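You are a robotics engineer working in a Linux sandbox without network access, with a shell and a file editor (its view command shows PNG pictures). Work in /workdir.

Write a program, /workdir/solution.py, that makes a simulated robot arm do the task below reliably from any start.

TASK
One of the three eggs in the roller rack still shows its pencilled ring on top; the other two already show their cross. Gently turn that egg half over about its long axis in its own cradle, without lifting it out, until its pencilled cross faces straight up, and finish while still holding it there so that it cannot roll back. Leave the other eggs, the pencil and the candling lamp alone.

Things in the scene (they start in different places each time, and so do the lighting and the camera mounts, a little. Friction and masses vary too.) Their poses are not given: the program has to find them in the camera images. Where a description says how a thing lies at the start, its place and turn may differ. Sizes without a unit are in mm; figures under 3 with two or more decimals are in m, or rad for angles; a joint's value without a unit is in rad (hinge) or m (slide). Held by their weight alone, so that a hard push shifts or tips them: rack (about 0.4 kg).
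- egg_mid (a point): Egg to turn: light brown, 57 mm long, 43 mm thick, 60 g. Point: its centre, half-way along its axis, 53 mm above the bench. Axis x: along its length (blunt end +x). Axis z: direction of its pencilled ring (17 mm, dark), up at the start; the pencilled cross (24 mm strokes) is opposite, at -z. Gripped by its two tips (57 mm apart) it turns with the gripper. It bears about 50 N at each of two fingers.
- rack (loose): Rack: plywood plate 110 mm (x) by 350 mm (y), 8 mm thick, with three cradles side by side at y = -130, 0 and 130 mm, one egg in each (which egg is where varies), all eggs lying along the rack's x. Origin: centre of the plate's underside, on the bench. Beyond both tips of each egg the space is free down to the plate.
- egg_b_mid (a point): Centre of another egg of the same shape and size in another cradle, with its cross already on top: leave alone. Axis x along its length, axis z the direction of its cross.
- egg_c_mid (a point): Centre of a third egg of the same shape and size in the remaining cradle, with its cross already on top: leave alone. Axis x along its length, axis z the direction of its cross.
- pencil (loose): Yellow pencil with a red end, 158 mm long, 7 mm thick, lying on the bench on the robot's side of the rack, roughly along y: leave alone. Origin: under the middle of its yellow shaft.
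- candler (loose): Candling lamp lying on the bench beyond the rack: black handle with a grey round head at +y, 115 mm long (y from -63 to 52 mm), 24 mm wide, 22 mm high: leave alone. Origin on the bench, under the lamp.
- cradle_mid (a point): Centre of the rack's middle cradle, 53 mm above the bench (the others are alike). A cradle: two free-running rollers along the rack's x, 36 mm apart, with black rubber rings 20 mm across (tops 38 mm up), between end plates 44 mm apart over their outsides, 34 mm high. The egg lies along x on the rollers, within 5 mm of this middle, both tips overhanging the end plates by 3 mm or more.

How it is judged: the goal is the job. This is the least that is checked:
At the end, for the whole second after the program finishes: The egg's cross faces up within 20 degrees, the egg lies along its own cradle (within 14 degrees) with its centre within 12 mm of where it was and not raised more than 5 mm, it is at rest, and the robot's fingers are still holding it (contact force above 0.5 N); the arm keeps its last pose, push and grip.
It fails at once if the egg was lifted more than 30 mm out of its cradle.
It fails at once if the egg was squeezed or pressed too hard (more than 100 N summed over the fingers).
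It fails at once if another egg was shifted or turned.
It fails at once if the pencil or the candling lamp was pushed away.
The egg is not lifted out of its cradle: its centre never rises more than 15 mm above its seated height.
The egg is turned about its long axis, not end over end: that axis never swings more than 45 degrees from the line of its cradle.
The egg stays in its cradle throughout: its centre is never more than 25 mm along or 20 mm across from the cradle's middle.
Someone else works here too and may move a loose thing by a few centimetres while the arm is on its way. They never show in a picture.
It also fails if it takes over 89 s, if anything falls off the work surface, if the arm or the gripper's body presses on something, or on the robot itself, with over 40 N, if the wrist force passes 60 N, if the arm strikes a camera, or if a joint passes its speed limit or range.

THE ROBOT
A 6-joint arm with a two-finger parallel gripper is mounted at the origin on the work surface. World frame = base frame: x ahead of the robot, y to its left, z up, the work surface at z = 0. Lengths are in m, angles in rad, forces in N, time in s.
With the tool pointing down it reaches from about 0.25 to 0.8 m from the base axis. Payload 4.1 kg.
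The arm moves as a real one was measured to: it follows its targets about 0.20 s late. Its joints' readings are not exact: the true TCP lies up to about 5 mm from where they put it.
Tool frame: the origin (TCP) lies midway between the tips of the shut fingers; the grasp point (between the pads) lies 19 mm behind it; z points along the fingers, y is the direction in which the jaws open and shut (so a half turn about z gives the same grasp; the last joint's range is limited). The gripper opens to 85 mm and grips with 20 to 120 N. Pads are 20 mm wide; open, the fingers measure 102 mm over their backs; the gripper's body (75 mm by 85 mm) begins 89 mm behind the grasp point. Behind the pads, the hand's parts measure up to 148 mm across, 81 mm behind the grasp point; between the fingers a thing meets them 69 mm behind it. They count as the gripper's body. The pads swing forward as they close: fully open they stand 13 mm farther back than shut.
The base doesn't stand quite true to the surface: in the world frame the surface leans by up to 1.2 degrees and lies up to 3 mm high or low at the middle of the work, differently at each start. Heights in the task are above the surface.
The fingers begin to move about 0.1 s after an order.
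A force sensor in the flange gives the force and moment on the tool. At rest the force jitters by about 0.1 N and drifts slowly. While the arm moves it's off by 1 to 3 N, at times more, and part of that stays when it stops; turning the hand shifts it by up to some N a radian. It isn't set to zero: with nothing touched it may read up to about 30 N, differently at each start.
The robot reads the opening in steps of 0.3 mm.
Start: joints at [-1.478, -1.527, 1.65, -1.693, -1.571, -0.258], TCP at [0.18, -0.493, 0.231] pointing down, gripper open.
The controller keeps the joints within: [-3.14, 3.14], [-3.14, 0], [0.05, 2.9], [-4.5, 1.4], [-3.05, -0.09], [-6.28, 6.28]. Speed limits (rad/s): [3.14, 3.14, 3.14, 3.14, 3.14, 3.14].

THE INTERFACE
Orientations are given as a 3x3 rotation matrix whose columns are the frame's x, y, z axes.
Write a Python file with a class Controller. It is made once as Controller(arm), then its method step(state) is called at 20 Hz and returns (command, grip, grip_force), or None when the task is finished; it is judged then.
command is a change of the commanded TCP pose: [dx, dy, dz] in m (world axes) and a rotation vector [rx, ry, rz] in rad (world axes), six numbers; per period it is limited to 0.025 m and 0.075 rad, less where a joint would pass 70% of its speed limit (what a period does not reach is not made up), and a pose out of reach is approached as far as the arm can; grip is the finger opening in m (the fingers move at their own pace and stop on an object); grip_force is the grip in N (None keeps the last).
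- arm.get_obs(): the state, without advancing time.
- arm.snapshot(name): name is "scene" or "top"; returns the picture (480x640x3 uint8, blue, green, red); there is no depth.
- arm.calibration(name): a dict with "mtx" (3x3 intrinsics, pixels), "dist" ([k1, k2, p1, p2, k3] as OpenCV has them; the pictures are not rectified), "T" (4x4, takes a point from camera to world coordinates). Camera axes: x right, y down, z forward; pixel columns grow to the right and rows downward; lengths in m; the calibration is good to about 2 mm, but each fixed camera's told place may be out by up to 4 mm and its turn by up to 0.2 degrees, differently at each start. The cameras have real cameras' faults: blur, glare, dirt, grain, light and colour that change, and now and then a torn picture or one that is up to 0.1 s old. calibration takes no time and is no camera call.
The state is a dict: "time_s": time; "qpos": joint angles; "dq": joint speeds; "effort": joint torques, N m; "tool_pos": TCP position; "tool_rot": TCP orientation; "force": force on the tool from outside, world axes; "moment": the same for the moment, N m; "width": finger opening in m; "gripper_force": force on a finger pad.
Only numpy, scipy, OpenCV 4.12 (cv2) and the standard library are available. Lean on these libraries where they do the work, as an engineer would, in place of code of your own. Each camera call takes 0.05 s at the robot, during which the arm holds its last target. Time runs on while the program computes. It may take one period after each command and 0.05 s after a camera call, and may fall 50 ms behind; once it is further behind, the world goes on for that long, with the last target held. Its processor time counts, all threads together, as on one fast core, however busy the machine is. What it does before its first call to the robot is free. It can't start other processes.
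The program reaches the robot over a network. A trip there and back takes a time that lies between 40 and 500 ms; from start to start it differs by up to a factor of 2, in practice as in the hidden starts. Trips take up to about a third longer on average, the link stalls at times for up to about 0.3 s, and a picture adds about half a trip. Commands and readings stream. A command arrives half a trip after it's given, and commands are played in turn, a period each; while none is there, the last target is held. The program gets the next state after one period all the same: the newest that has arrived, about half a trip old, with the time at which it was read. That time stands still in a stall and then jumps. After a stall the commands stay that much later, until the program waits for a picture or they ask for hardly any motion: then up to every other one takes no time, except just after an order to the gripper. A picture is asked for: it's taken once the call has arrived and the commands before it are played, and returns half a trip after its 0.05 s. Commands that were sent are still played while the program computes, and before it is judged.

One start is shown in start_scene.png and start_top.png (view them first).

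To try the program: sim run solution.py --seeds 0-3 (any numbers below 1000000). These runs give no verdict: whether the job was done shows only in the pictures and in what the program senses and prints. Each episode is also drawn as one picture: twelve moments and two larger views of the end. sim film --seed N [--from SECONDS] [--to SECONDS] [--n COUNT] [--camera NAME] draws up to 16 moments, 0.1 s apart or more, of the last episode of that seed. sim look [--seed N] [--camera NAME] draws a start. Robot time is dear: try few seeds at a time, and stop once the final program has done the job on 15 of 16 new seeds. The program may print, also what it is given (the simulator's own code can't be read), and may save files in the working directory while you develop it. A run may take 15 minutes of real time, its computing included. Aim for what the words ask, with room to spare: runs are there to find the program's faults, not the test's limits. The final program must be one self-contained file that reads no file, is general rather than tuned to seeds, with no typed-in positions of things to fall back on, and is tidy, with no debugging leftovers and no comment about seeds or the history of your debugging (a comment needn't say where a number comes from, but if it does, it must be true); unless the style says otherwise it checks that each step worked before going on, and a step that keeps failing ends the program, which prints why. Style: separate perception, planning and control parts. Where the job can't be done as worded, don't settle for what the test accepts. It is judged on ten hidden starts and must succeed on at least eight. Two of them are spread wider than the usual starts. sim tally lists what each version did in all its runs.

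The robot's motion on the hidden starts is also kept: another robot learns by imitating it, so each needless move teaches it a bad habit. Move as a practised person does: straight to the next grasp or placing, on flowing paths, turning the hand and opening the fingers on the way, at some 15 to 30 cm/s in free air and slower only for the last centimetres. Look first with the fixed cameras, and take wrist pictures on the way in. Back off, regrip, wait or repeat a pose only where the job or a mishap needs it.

View /workdir/start_scene.png

View /workdir/start_top.png

```bash
cd /workdir; ls -la; sim --help; sim run --help; sim look --help; sim film --help; nproc; python3 -c "import cv2,scipy,numpy;print(cv2.__version__,scipy.__version__,numpy.__version__)"
```

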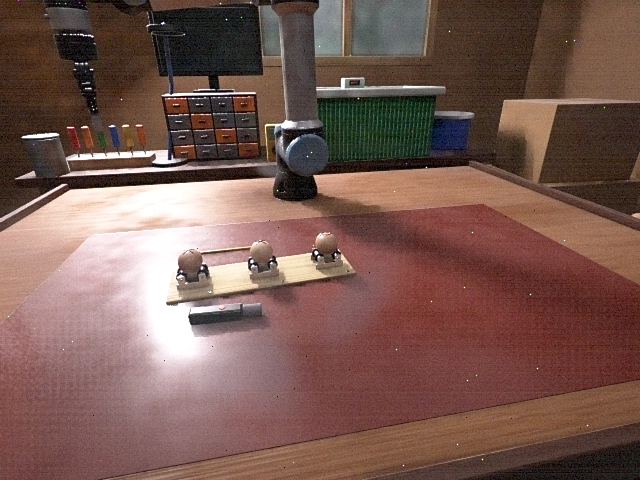

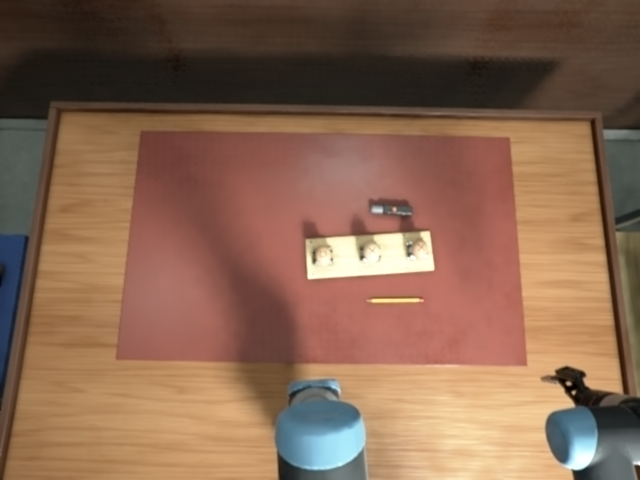

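```text
total 856
drwxr-xr-x  3 agent agent   4096 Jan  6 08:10 .
drwxr-xr-x 23 root  root    4096 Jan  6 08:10 ..
drwxr-xr-x  2 agent agent   4096 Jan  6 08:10 pics
-rw-r--r--  1 agent agent 569165 Jan  1  1970 start_scene.png
-rw-r--r--  1 agent agent 290891 Jan  1  1970 start_top.png
usage: sim [-h] {run,look,film,tally} ...

positional arguments:
  {run,look,film,tally}

options:
  -h, --help            show this help message and exit
usage: sim run [-h] [--seeds SEEDS] [--film] program

positional arguments:
  program

options:
  -h, --help     show this help message and exit
  --seeds SEEDS
  --film
usage: sim look [-h] [--seed SEED] [--camera CAMERA]

options:
  -h, --help       show this help message and exit
  --seed SEED
  --camera CAMERA
usage: sim film [-h] [--seed SEED] [--from START] [--to STOP] [--n N]
                [--camera CAMERA]

options:
  -h, --help       show this help message and exit
  --seed SEED
  --from START
  --to STOP
  --n N
  --camera CAMERA
4
4.12.0 1.16.1 2.3.5
```

```bash
cd /workdir; mkdir -p dev data; cat > dev/grab.py <<'E'
import numpy as np, pickle, time, os
class Controller:
    def __init__(s, arm):
        s.arm=arm
        d={'cal':{n:arm.calibration(n) for n in('top','scene')},'obs':arm.get_obs(),'top':[],'scene':[],'t':[]}
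        for i in range(3):
            for n in('top','scene'):
                d[n].append(arm.snapshot(n)); d['t'].append(arm.get_obs()['time_s'])
        k=len(os.listdir('data'))
        fn='data/g_%d.pkl'%int(time.time()*1000)
        pickle.dump(d,open(fn,'wb'))
        print(fn,d['t']); print(d['cal']); print(d['obs'])
    def step(s,st): return None
E
sim run dev/grab.py --seeds 0-1; ls data pics
python3 -c "
import cv2
a=cv2.imread('start_top.png')[180:320,290:450];b=cv2.imread('start_scene.png')[210:340,150:370]
cv2.imwrite('dev/a.png',cv2.resize(a,None,fx=7,fy=7,interpolation=cv2.INTER_CUBIC));cv2.imwrite('dev/b.png',cv2.resize(b,None,fx=6,fy=6,interpolation=cv2.INTER_CUBIC))"
```

View /workdir/dev/a.png

View /workdir/dev/b.png

```text
seed 0: ran (3.28 s)
  peaks (forces smoothed over 0.04 s; joint_speed as a share of its limit): {'wrist_N': 0.02, 'joint_speed': 0.0}
  printed:
    data/g_1799223075201.pkl [0.25, 0.575, 0.9, 1.225, 1.5667, 1.8917]
    {'top': {'mtx': array([[439.77333333,   0.        , 319.5       ],
           [  0.        , 439.77333333, 239.5       ],
           [  0.        ,   0.        ,   1.        ]]), 'dist': array([-0.05,  0.06,  0.  ,  0.  ,  0.  ]), 'T': array([[-0.02442084, -0.97853322,  0.20463713,  0.30882278],
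           [-0.99961547,  0.0265912 ,  0.00786233, -0.02079214],
           [-0.01313509, -0.20436644, -0.97880633,  1.18203437],
           [ 0.        ,  0.        ,  0.        ,  1.        ]])}, 'scene': {'mtx': array([[348.66666667,   0.        , 319.83333333],
           [  0.        , 348.66666667, 239.83333333],
           [  0.        ,   0.        ,   1.        ]]), 'dist': array([0., 0., 0., 0., 0.]), 'T': array([[ 0.23526289,  0.46799439, -0.85184073,  1.11643244],
           [ 0.97181304, -0.09956863,  0.21369486, -0.14416048],
           [ 0.01519138, -0.8781044 , -0.47822785,  0.38453329],
           [ 0.        ,  0.        ,  0.        ,  1.        ]])}}
    {'time_s': 0.0, 'qpos': array([-1.478124, -1.527108,  1.64964 , -1.693188, -1.5708  , -0.258156]), 'dq': array([ 5.96614313e-04, -7.88963697e-05, -6.29770417e-04, -3.87366285e-04,
           -1.13550980e-04, -1.56840299e-04]), 'effort': array([-1.80979212e-01, -2.43434682e+01, -2.29879579e+01, -2.52361678e+00,
           -4.40373573e-03,  2.99988387e-03]), 'tool_pos': array([ 0.18039513, -0.49300101,  0.231142  ]), 'tool_rot': array([[ 3.43675796e-01, -9.39088359e-01, -1.66432479e-05],
           [-9.39088350e-01, -3.43675795e-01,  1.39384734e-04],
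           [-1.36614462e-04, -3.22736791e-05, -9.99999990e-01]]), 'force': array([  5.75751694,  10.78093901, -18.03989133]), 'moment': array([ 0.3488993 , -0.02556936,  0.09754744]), 'gripper_force': 0.0, 'width': 0.085362}
seed 1: ran (2.88 s)
  peaks (forces smoothed over 0.04 s; joint_speed as a share of its limit): {'wrist_N': 0.03, 'joint_speed': 0.0}
  printed:
    data/g_1799223074786.pkl [0.1917, 0.4583, 0.725, 0.9833, 1.2417, 1.4667]
    {'top': {'mtx': array([[439.77333333,   0.        , 319.5       ],
           [  0.        , 439.77333333, 239.5       ],
           [  0.        ,   0.        ,   1.        ]]), 'dist': array([-0.05,  0.06,  0.  ,  0.  ,  0.  ]), 'T': array([[-0.04059217, -0.97967738,  0.1964294 ,  0.3133297 ],
           [-0.99915532,  0.04105781, -0.00170277,  0.00350435],
           [-0.00639679, -0.1963326 , -0.98051649,  1.20581384],
           [ 0.        ,  0.        ,  0.        ,  1.        ]])}, 'scene': {'mtx': array([[348.66666667,   0.        , 319.83333333],
           [  0.        , 348.66666667, 239.83333333],
           [  0.        ,   0.        ,   1.        ]]), 'dist': array([0., 0., 0., 0., 0.]), 'T': array([[ 0.28126693,  0.40513569, -0.86991608,  1.12388081],
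           [ 0.95962695, -0.11662604,  0.25595797, -0.16149403],
           [ 0.00224284, -0.90678743, -0.42158218,  0.33754019],
           [ 0.        ,  0.        ,  0.        ,  1.        ]])}}
    {'time_s': 0.0, 'qpos': array([-1.4781  , -1.527084,  1.649604, -1.693212, -1.570788, -0.258084]), 'dq': array([ 1.34141861e-05,  2.37378496e-04, -1.55793577e-04, -1.90072393e-04,
            1.35326888e-03,  6.09709811e-04]), 'effort': array([ 4.22949442e-01, -2.47866991e+01, -2.29374646e+01, -2.50399234e+00,
            3.30220930e-02,  6.98943261e-03]), 'tool_pos': array([ 0.18041267, -0.49301812,  0.23114982]), 'tool_rot': array([[ 3.43630720e-01, -9.39104855e-01, -1.36582111e-06],
           [-9.39104850e-01, -3.43630718e-01,  1.04649654e-04],
           [-9.87463365e-05, -3.46781868e-05, -9.99999995e-01]]), 'force': array([  1.5267196 , -10.48099096,  -4.65731268]), 'moment': array([0.03560949, 0.00574076, 0.0203746 ]), 'gripper_force': 0.0, 'width': 0.085362}
2 run
data:
g_1799223074786.pkl
g_1799223075201.pkl

pics:
```

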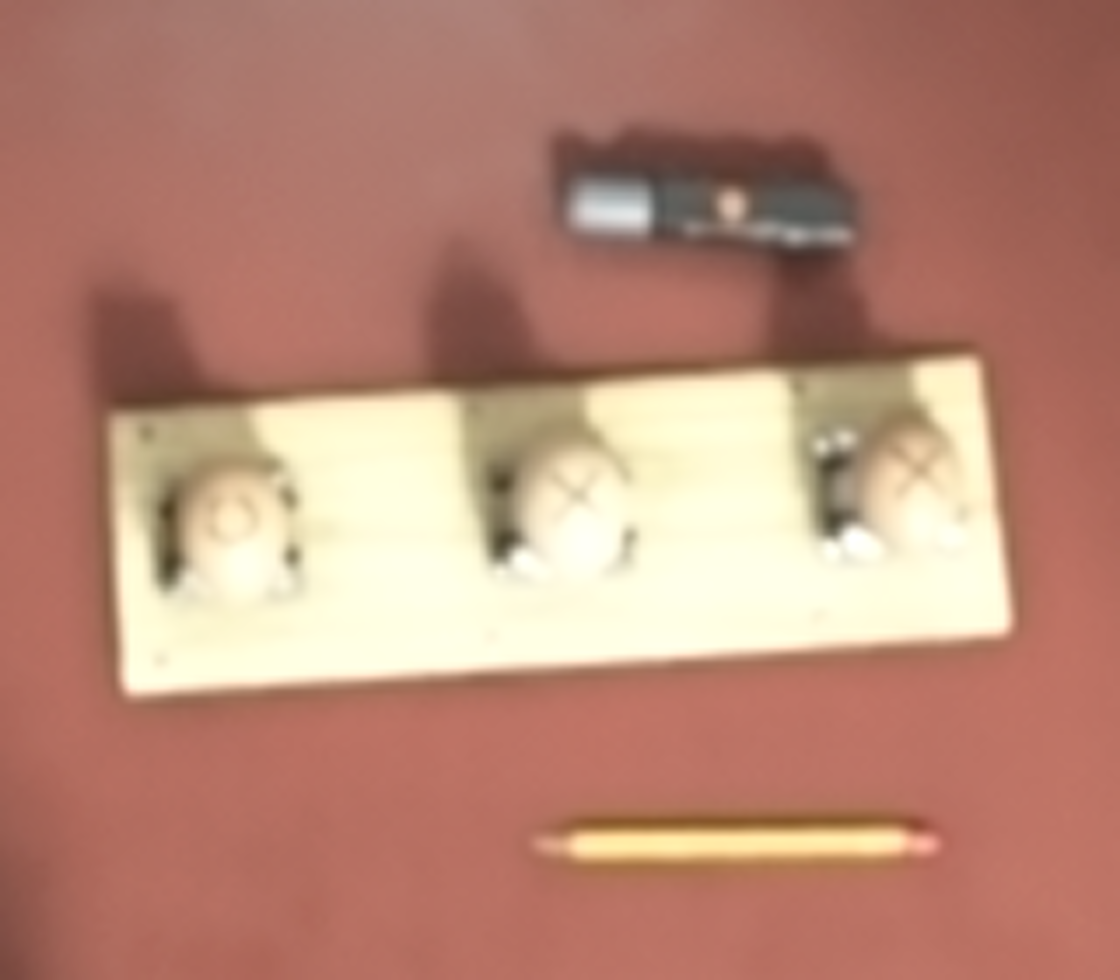

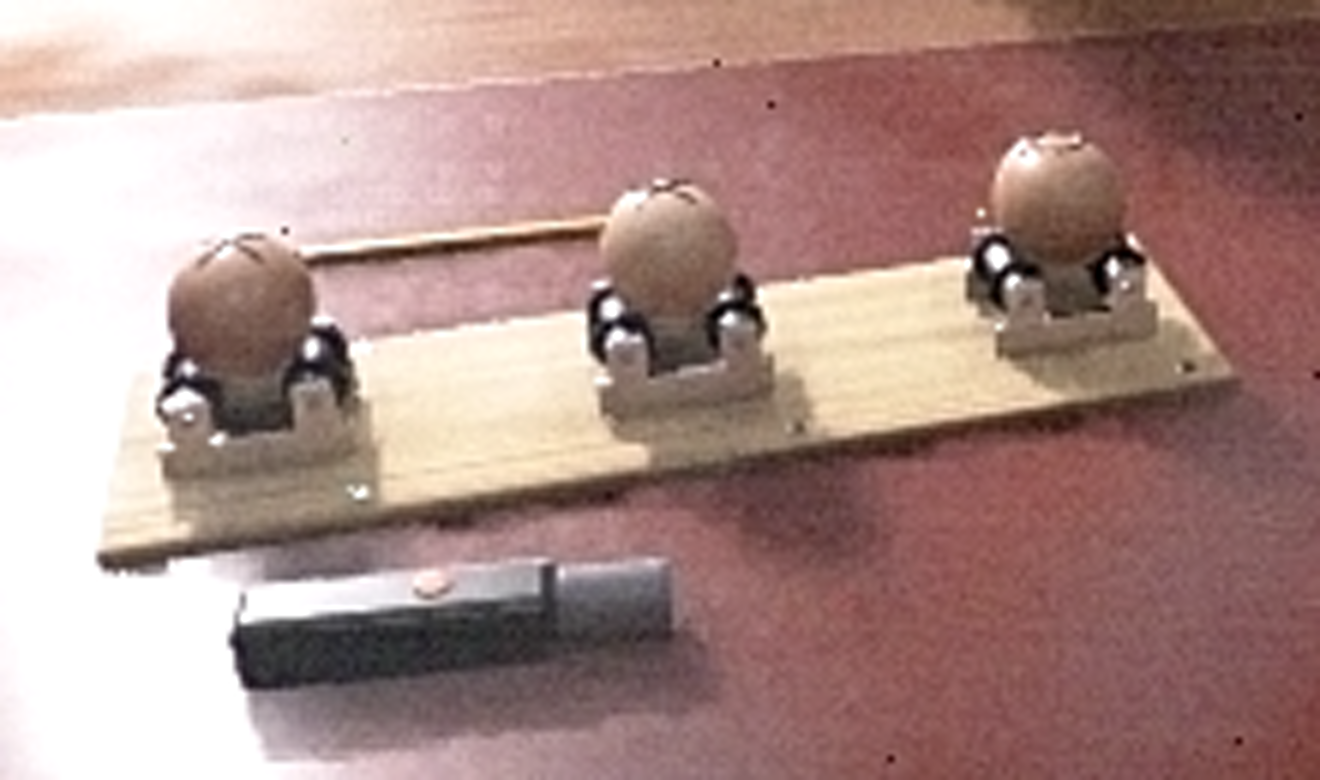

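```bash
cd /workdir; for s in 2 3; do sim look --seed $s; done; ls -la pics; sim look --seed 2 --camera top; sim look --seed 2 --camera foo; ls -la pics; sim tally
```

```text
picture: /workdir/pics/look_1.png
picture: /workdir/pics/look_2.png
total 684
drwxr-xr-x 2 agent agent   4096 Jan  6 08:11 .
drwxr-xr-x 5 agent agent   4096 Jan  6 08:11 ..
-rw-r--r-- 1 agent agent 314613 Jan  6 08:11 look_1.png
-rw-r--r-- 1 agent agent 375560 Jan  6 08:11 look_2.png
picture: /workdir/pics/look_3.png
total 1076
drwxr-xr-x 2 agent agent   4096 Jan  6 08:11 .
drwxr-xr-x 5 agent agent   4096 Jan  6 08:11 ..
-rw-r--r-- 1 agent agent 314613 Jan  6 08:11 look_1.png
-rw-r--r-- 1 agent agent 375560 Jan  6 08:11 look_2.png
-rw-r--r-- 1 agent agent 398695 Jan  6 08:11 look_3.png
version 1, dev/grab.py: 2 runs, on seeds 0-1; peak wrist force 0 N, highest fall 0 mm
The program as it stands hasn't run.
refused: cameras: scene, top
```

```bash
cd /workdir; mkdir -p looks; for s in $(seq 0 23); do for c in top scene; do f=$(sim look --seed $s --camera $c | awk '{print $2}'); cp $f looks/${c}_$s.png; done; done; python3 -c "
import cv2,numpy as np
for c in('top','scene'):
    im=[cv2.imread(f'looks/{c}_{s}.png') for s in range(24)];print(im[0].shape)
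    im=[cv2.resize(i,(480,360),interpolation=cv2.INTER_AREA) for i in im]
    cv2.imwrite(f'dev/m_{c}.png',np.vstack([np.hstack(im[r*4:r*4+4]) for r in range(6)]))
"
```

View /workdir/dev/m_top.png

View /workdir/dev/m_scene.png

```text
(480, 640, 3)
(480, 640, 3)
```

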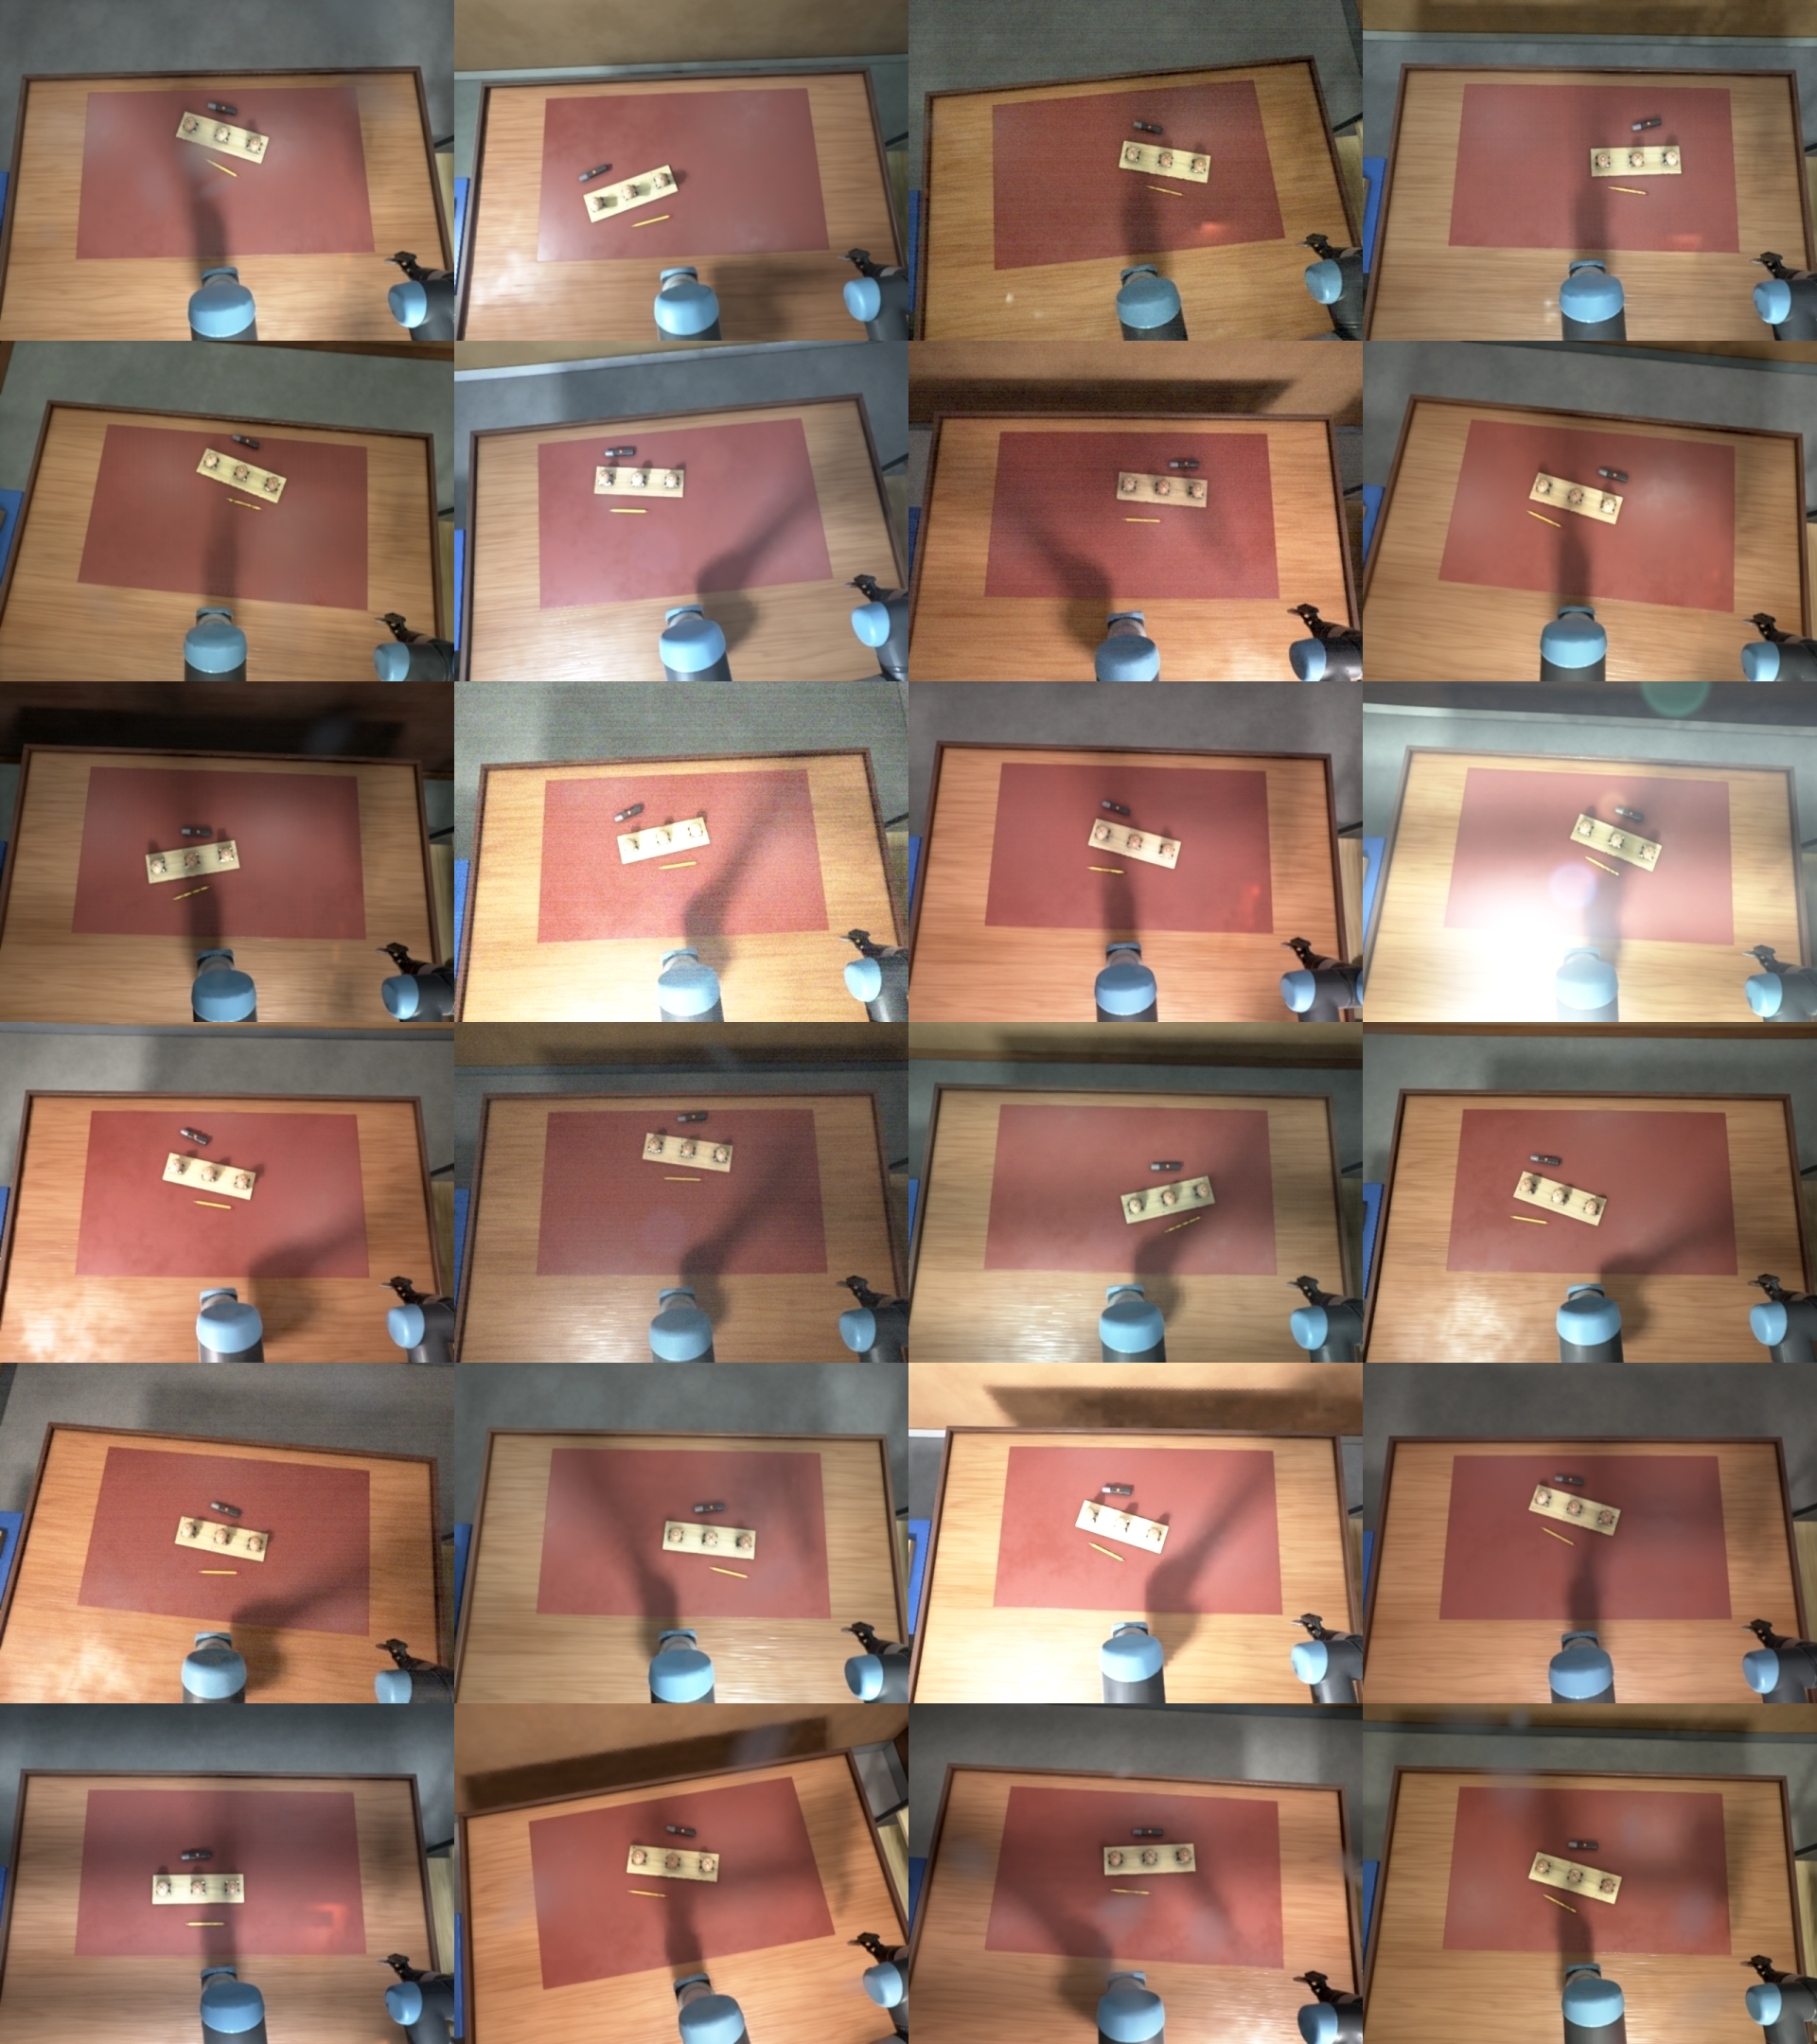

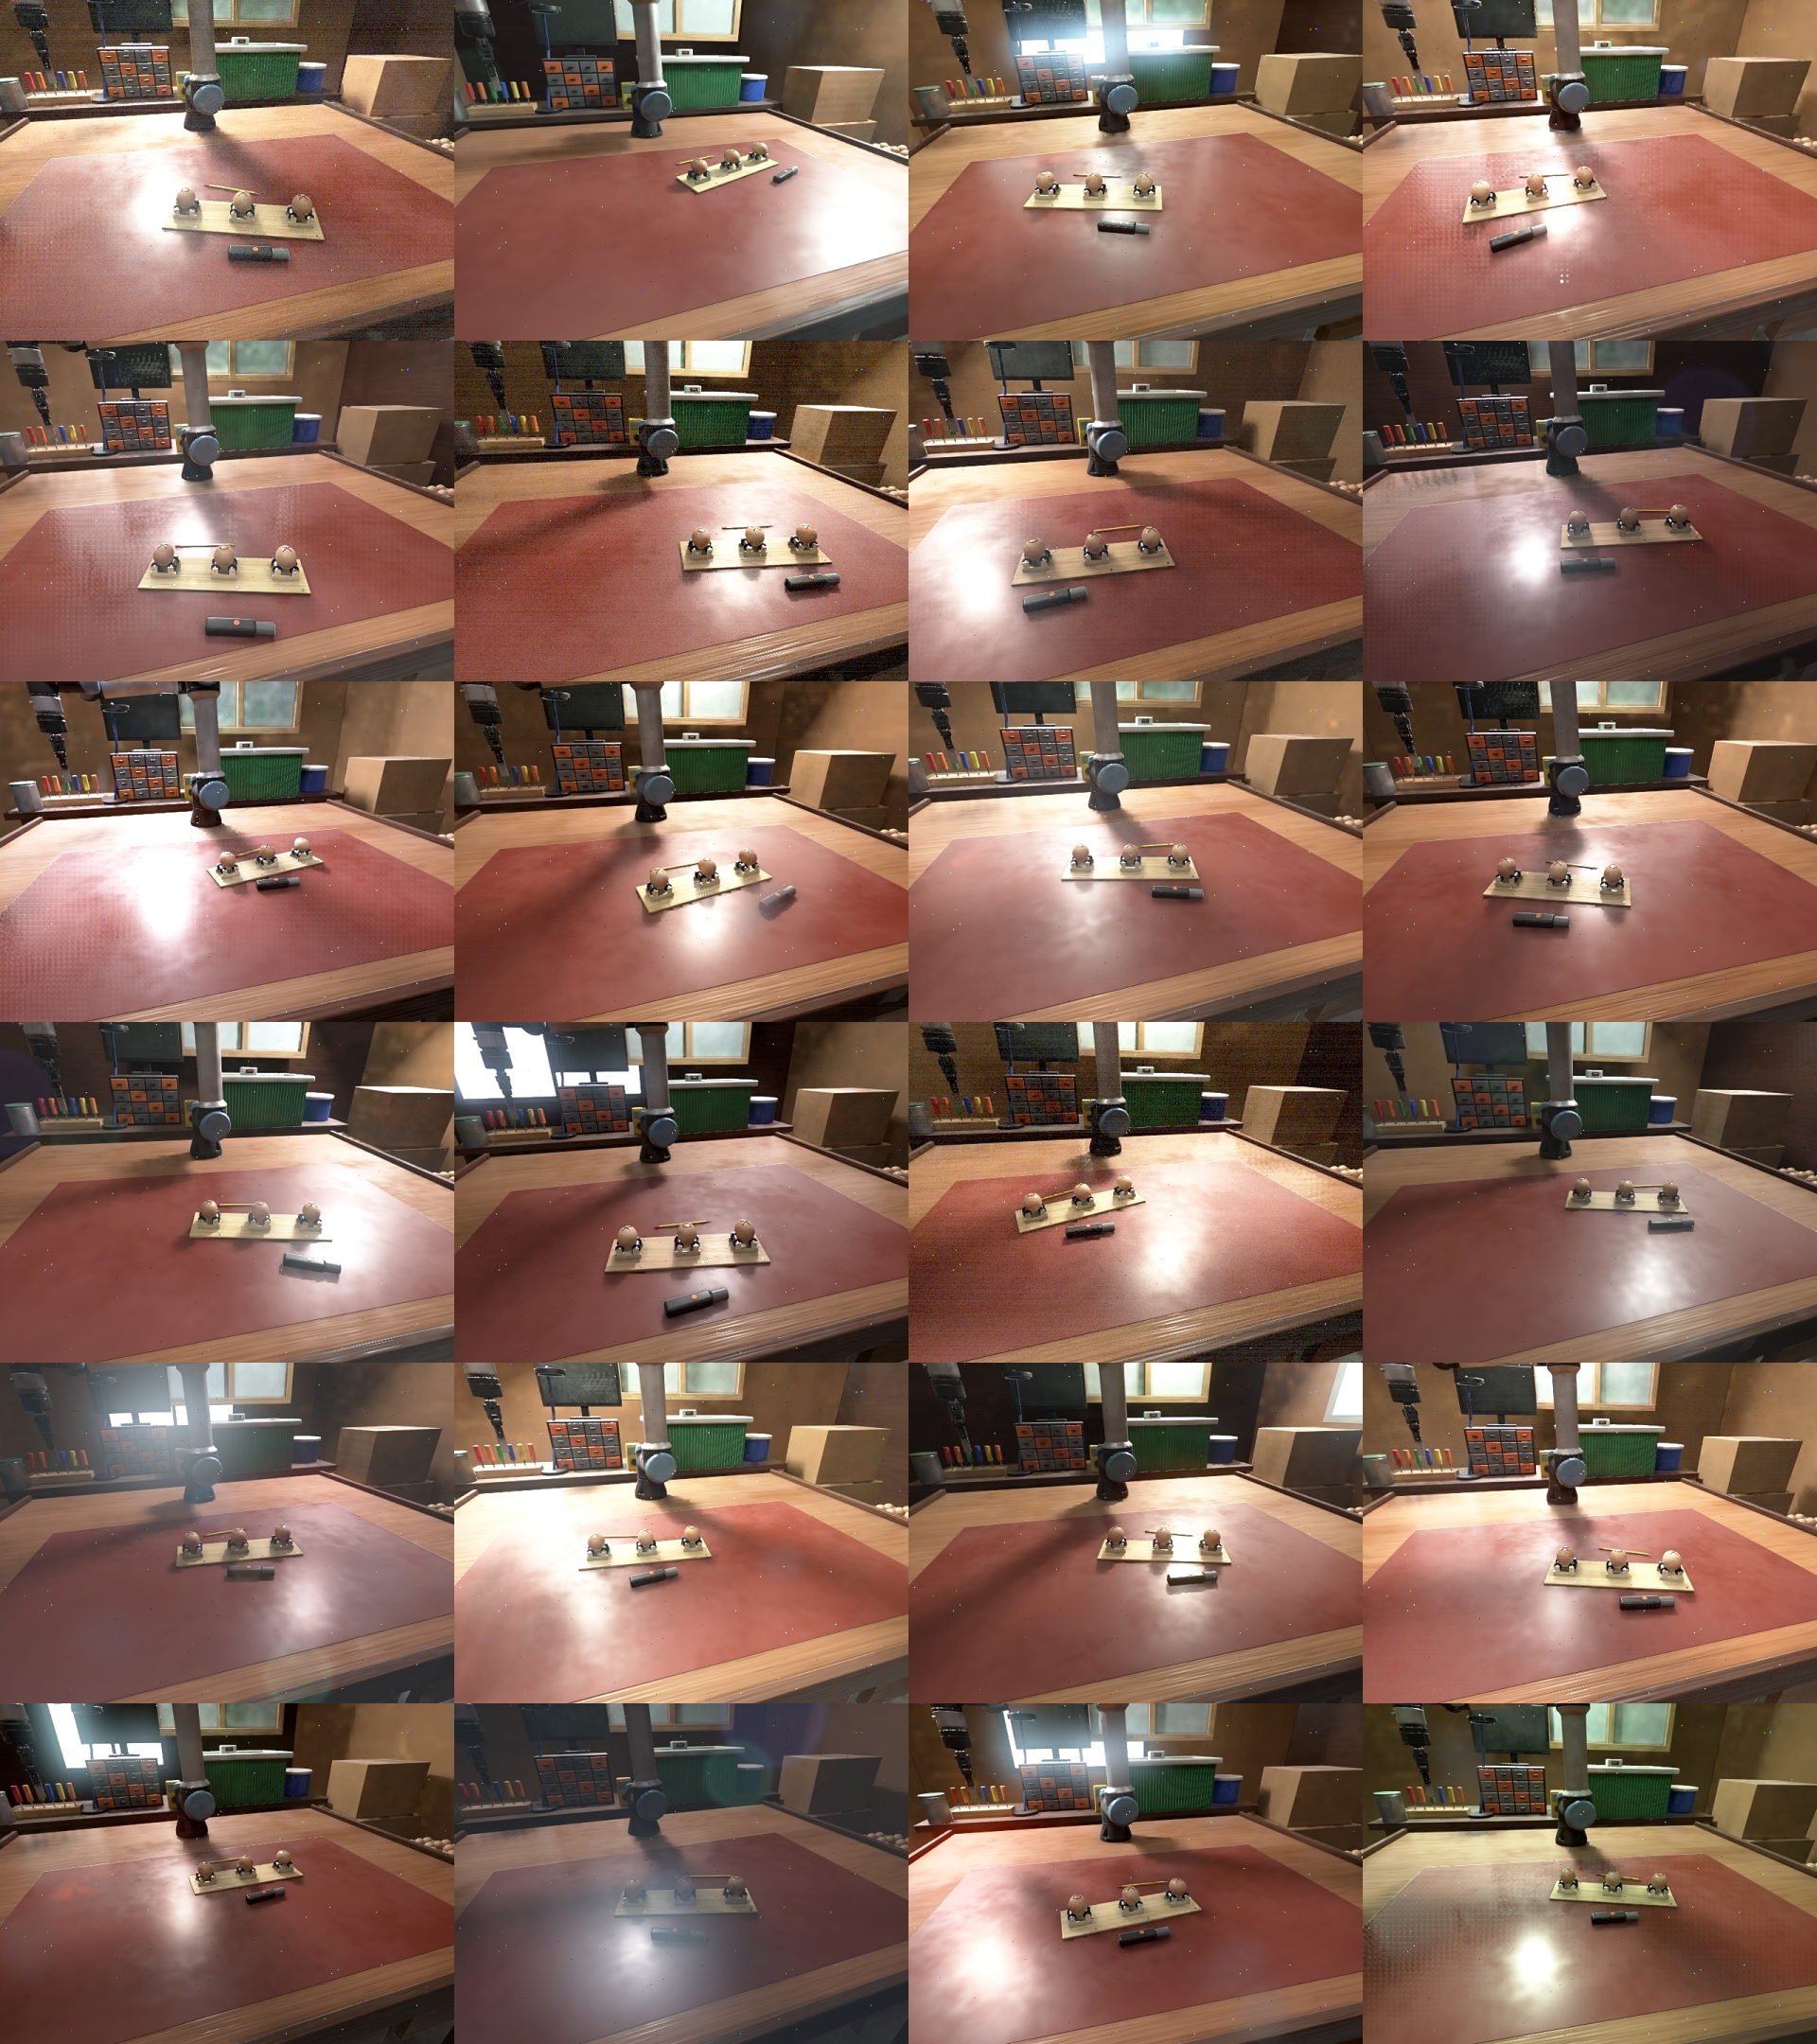

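```bash
cd /workdir; cat > dev/crops.py <<'E'
import cv2,numpy as np
rows=[]
for s in range(24):
    im=cv2.imread(f'looks/top_{s}.png')
    g=cv2.GaussianBlur(im[...,1].astype(np.float32),(0,0),1.5); g=np.log(g+10)
    best=(-1,)
    for a in range(-40,41,3):
        k=np.zeros((171,171),np.float32)
        o=k.copy();cv2.fillConvexPoly(o,cv2.boxPoints(((85,85),(146,58),a)).astype(np.int32),1)
        i=k.copy();cv2.fillConvexPoly(i,cv2.boxPoints(((85,85),(126,40),a)).astype(np.int32),1)
        o-=i;r=cv2.filter2D(g,-1,i/i.sum()-o/o.sum())[130:300,150:500]
        _,m,_,l=cv2.minMaxLoc(r)
        if m>best[0]:best=(m,l[0]+150,l[1]+130,a)
    M=cv2.getRotationMatrix2D(best[1:3],best[3],4.5);M[:,2]+=np.array([300,110])-best[1:3]
    rows.append(cv2.warpAffine(im,M,(600,220),flags=cv2.INTER_CUBIC))
cv2.imwrite('dev/a.png',np.vstack([np.hstack(rows[r*3:r*3+3]) for r in range(8)]))
E
python3 dev/crops.py
```

View /workdir/dev/a.png

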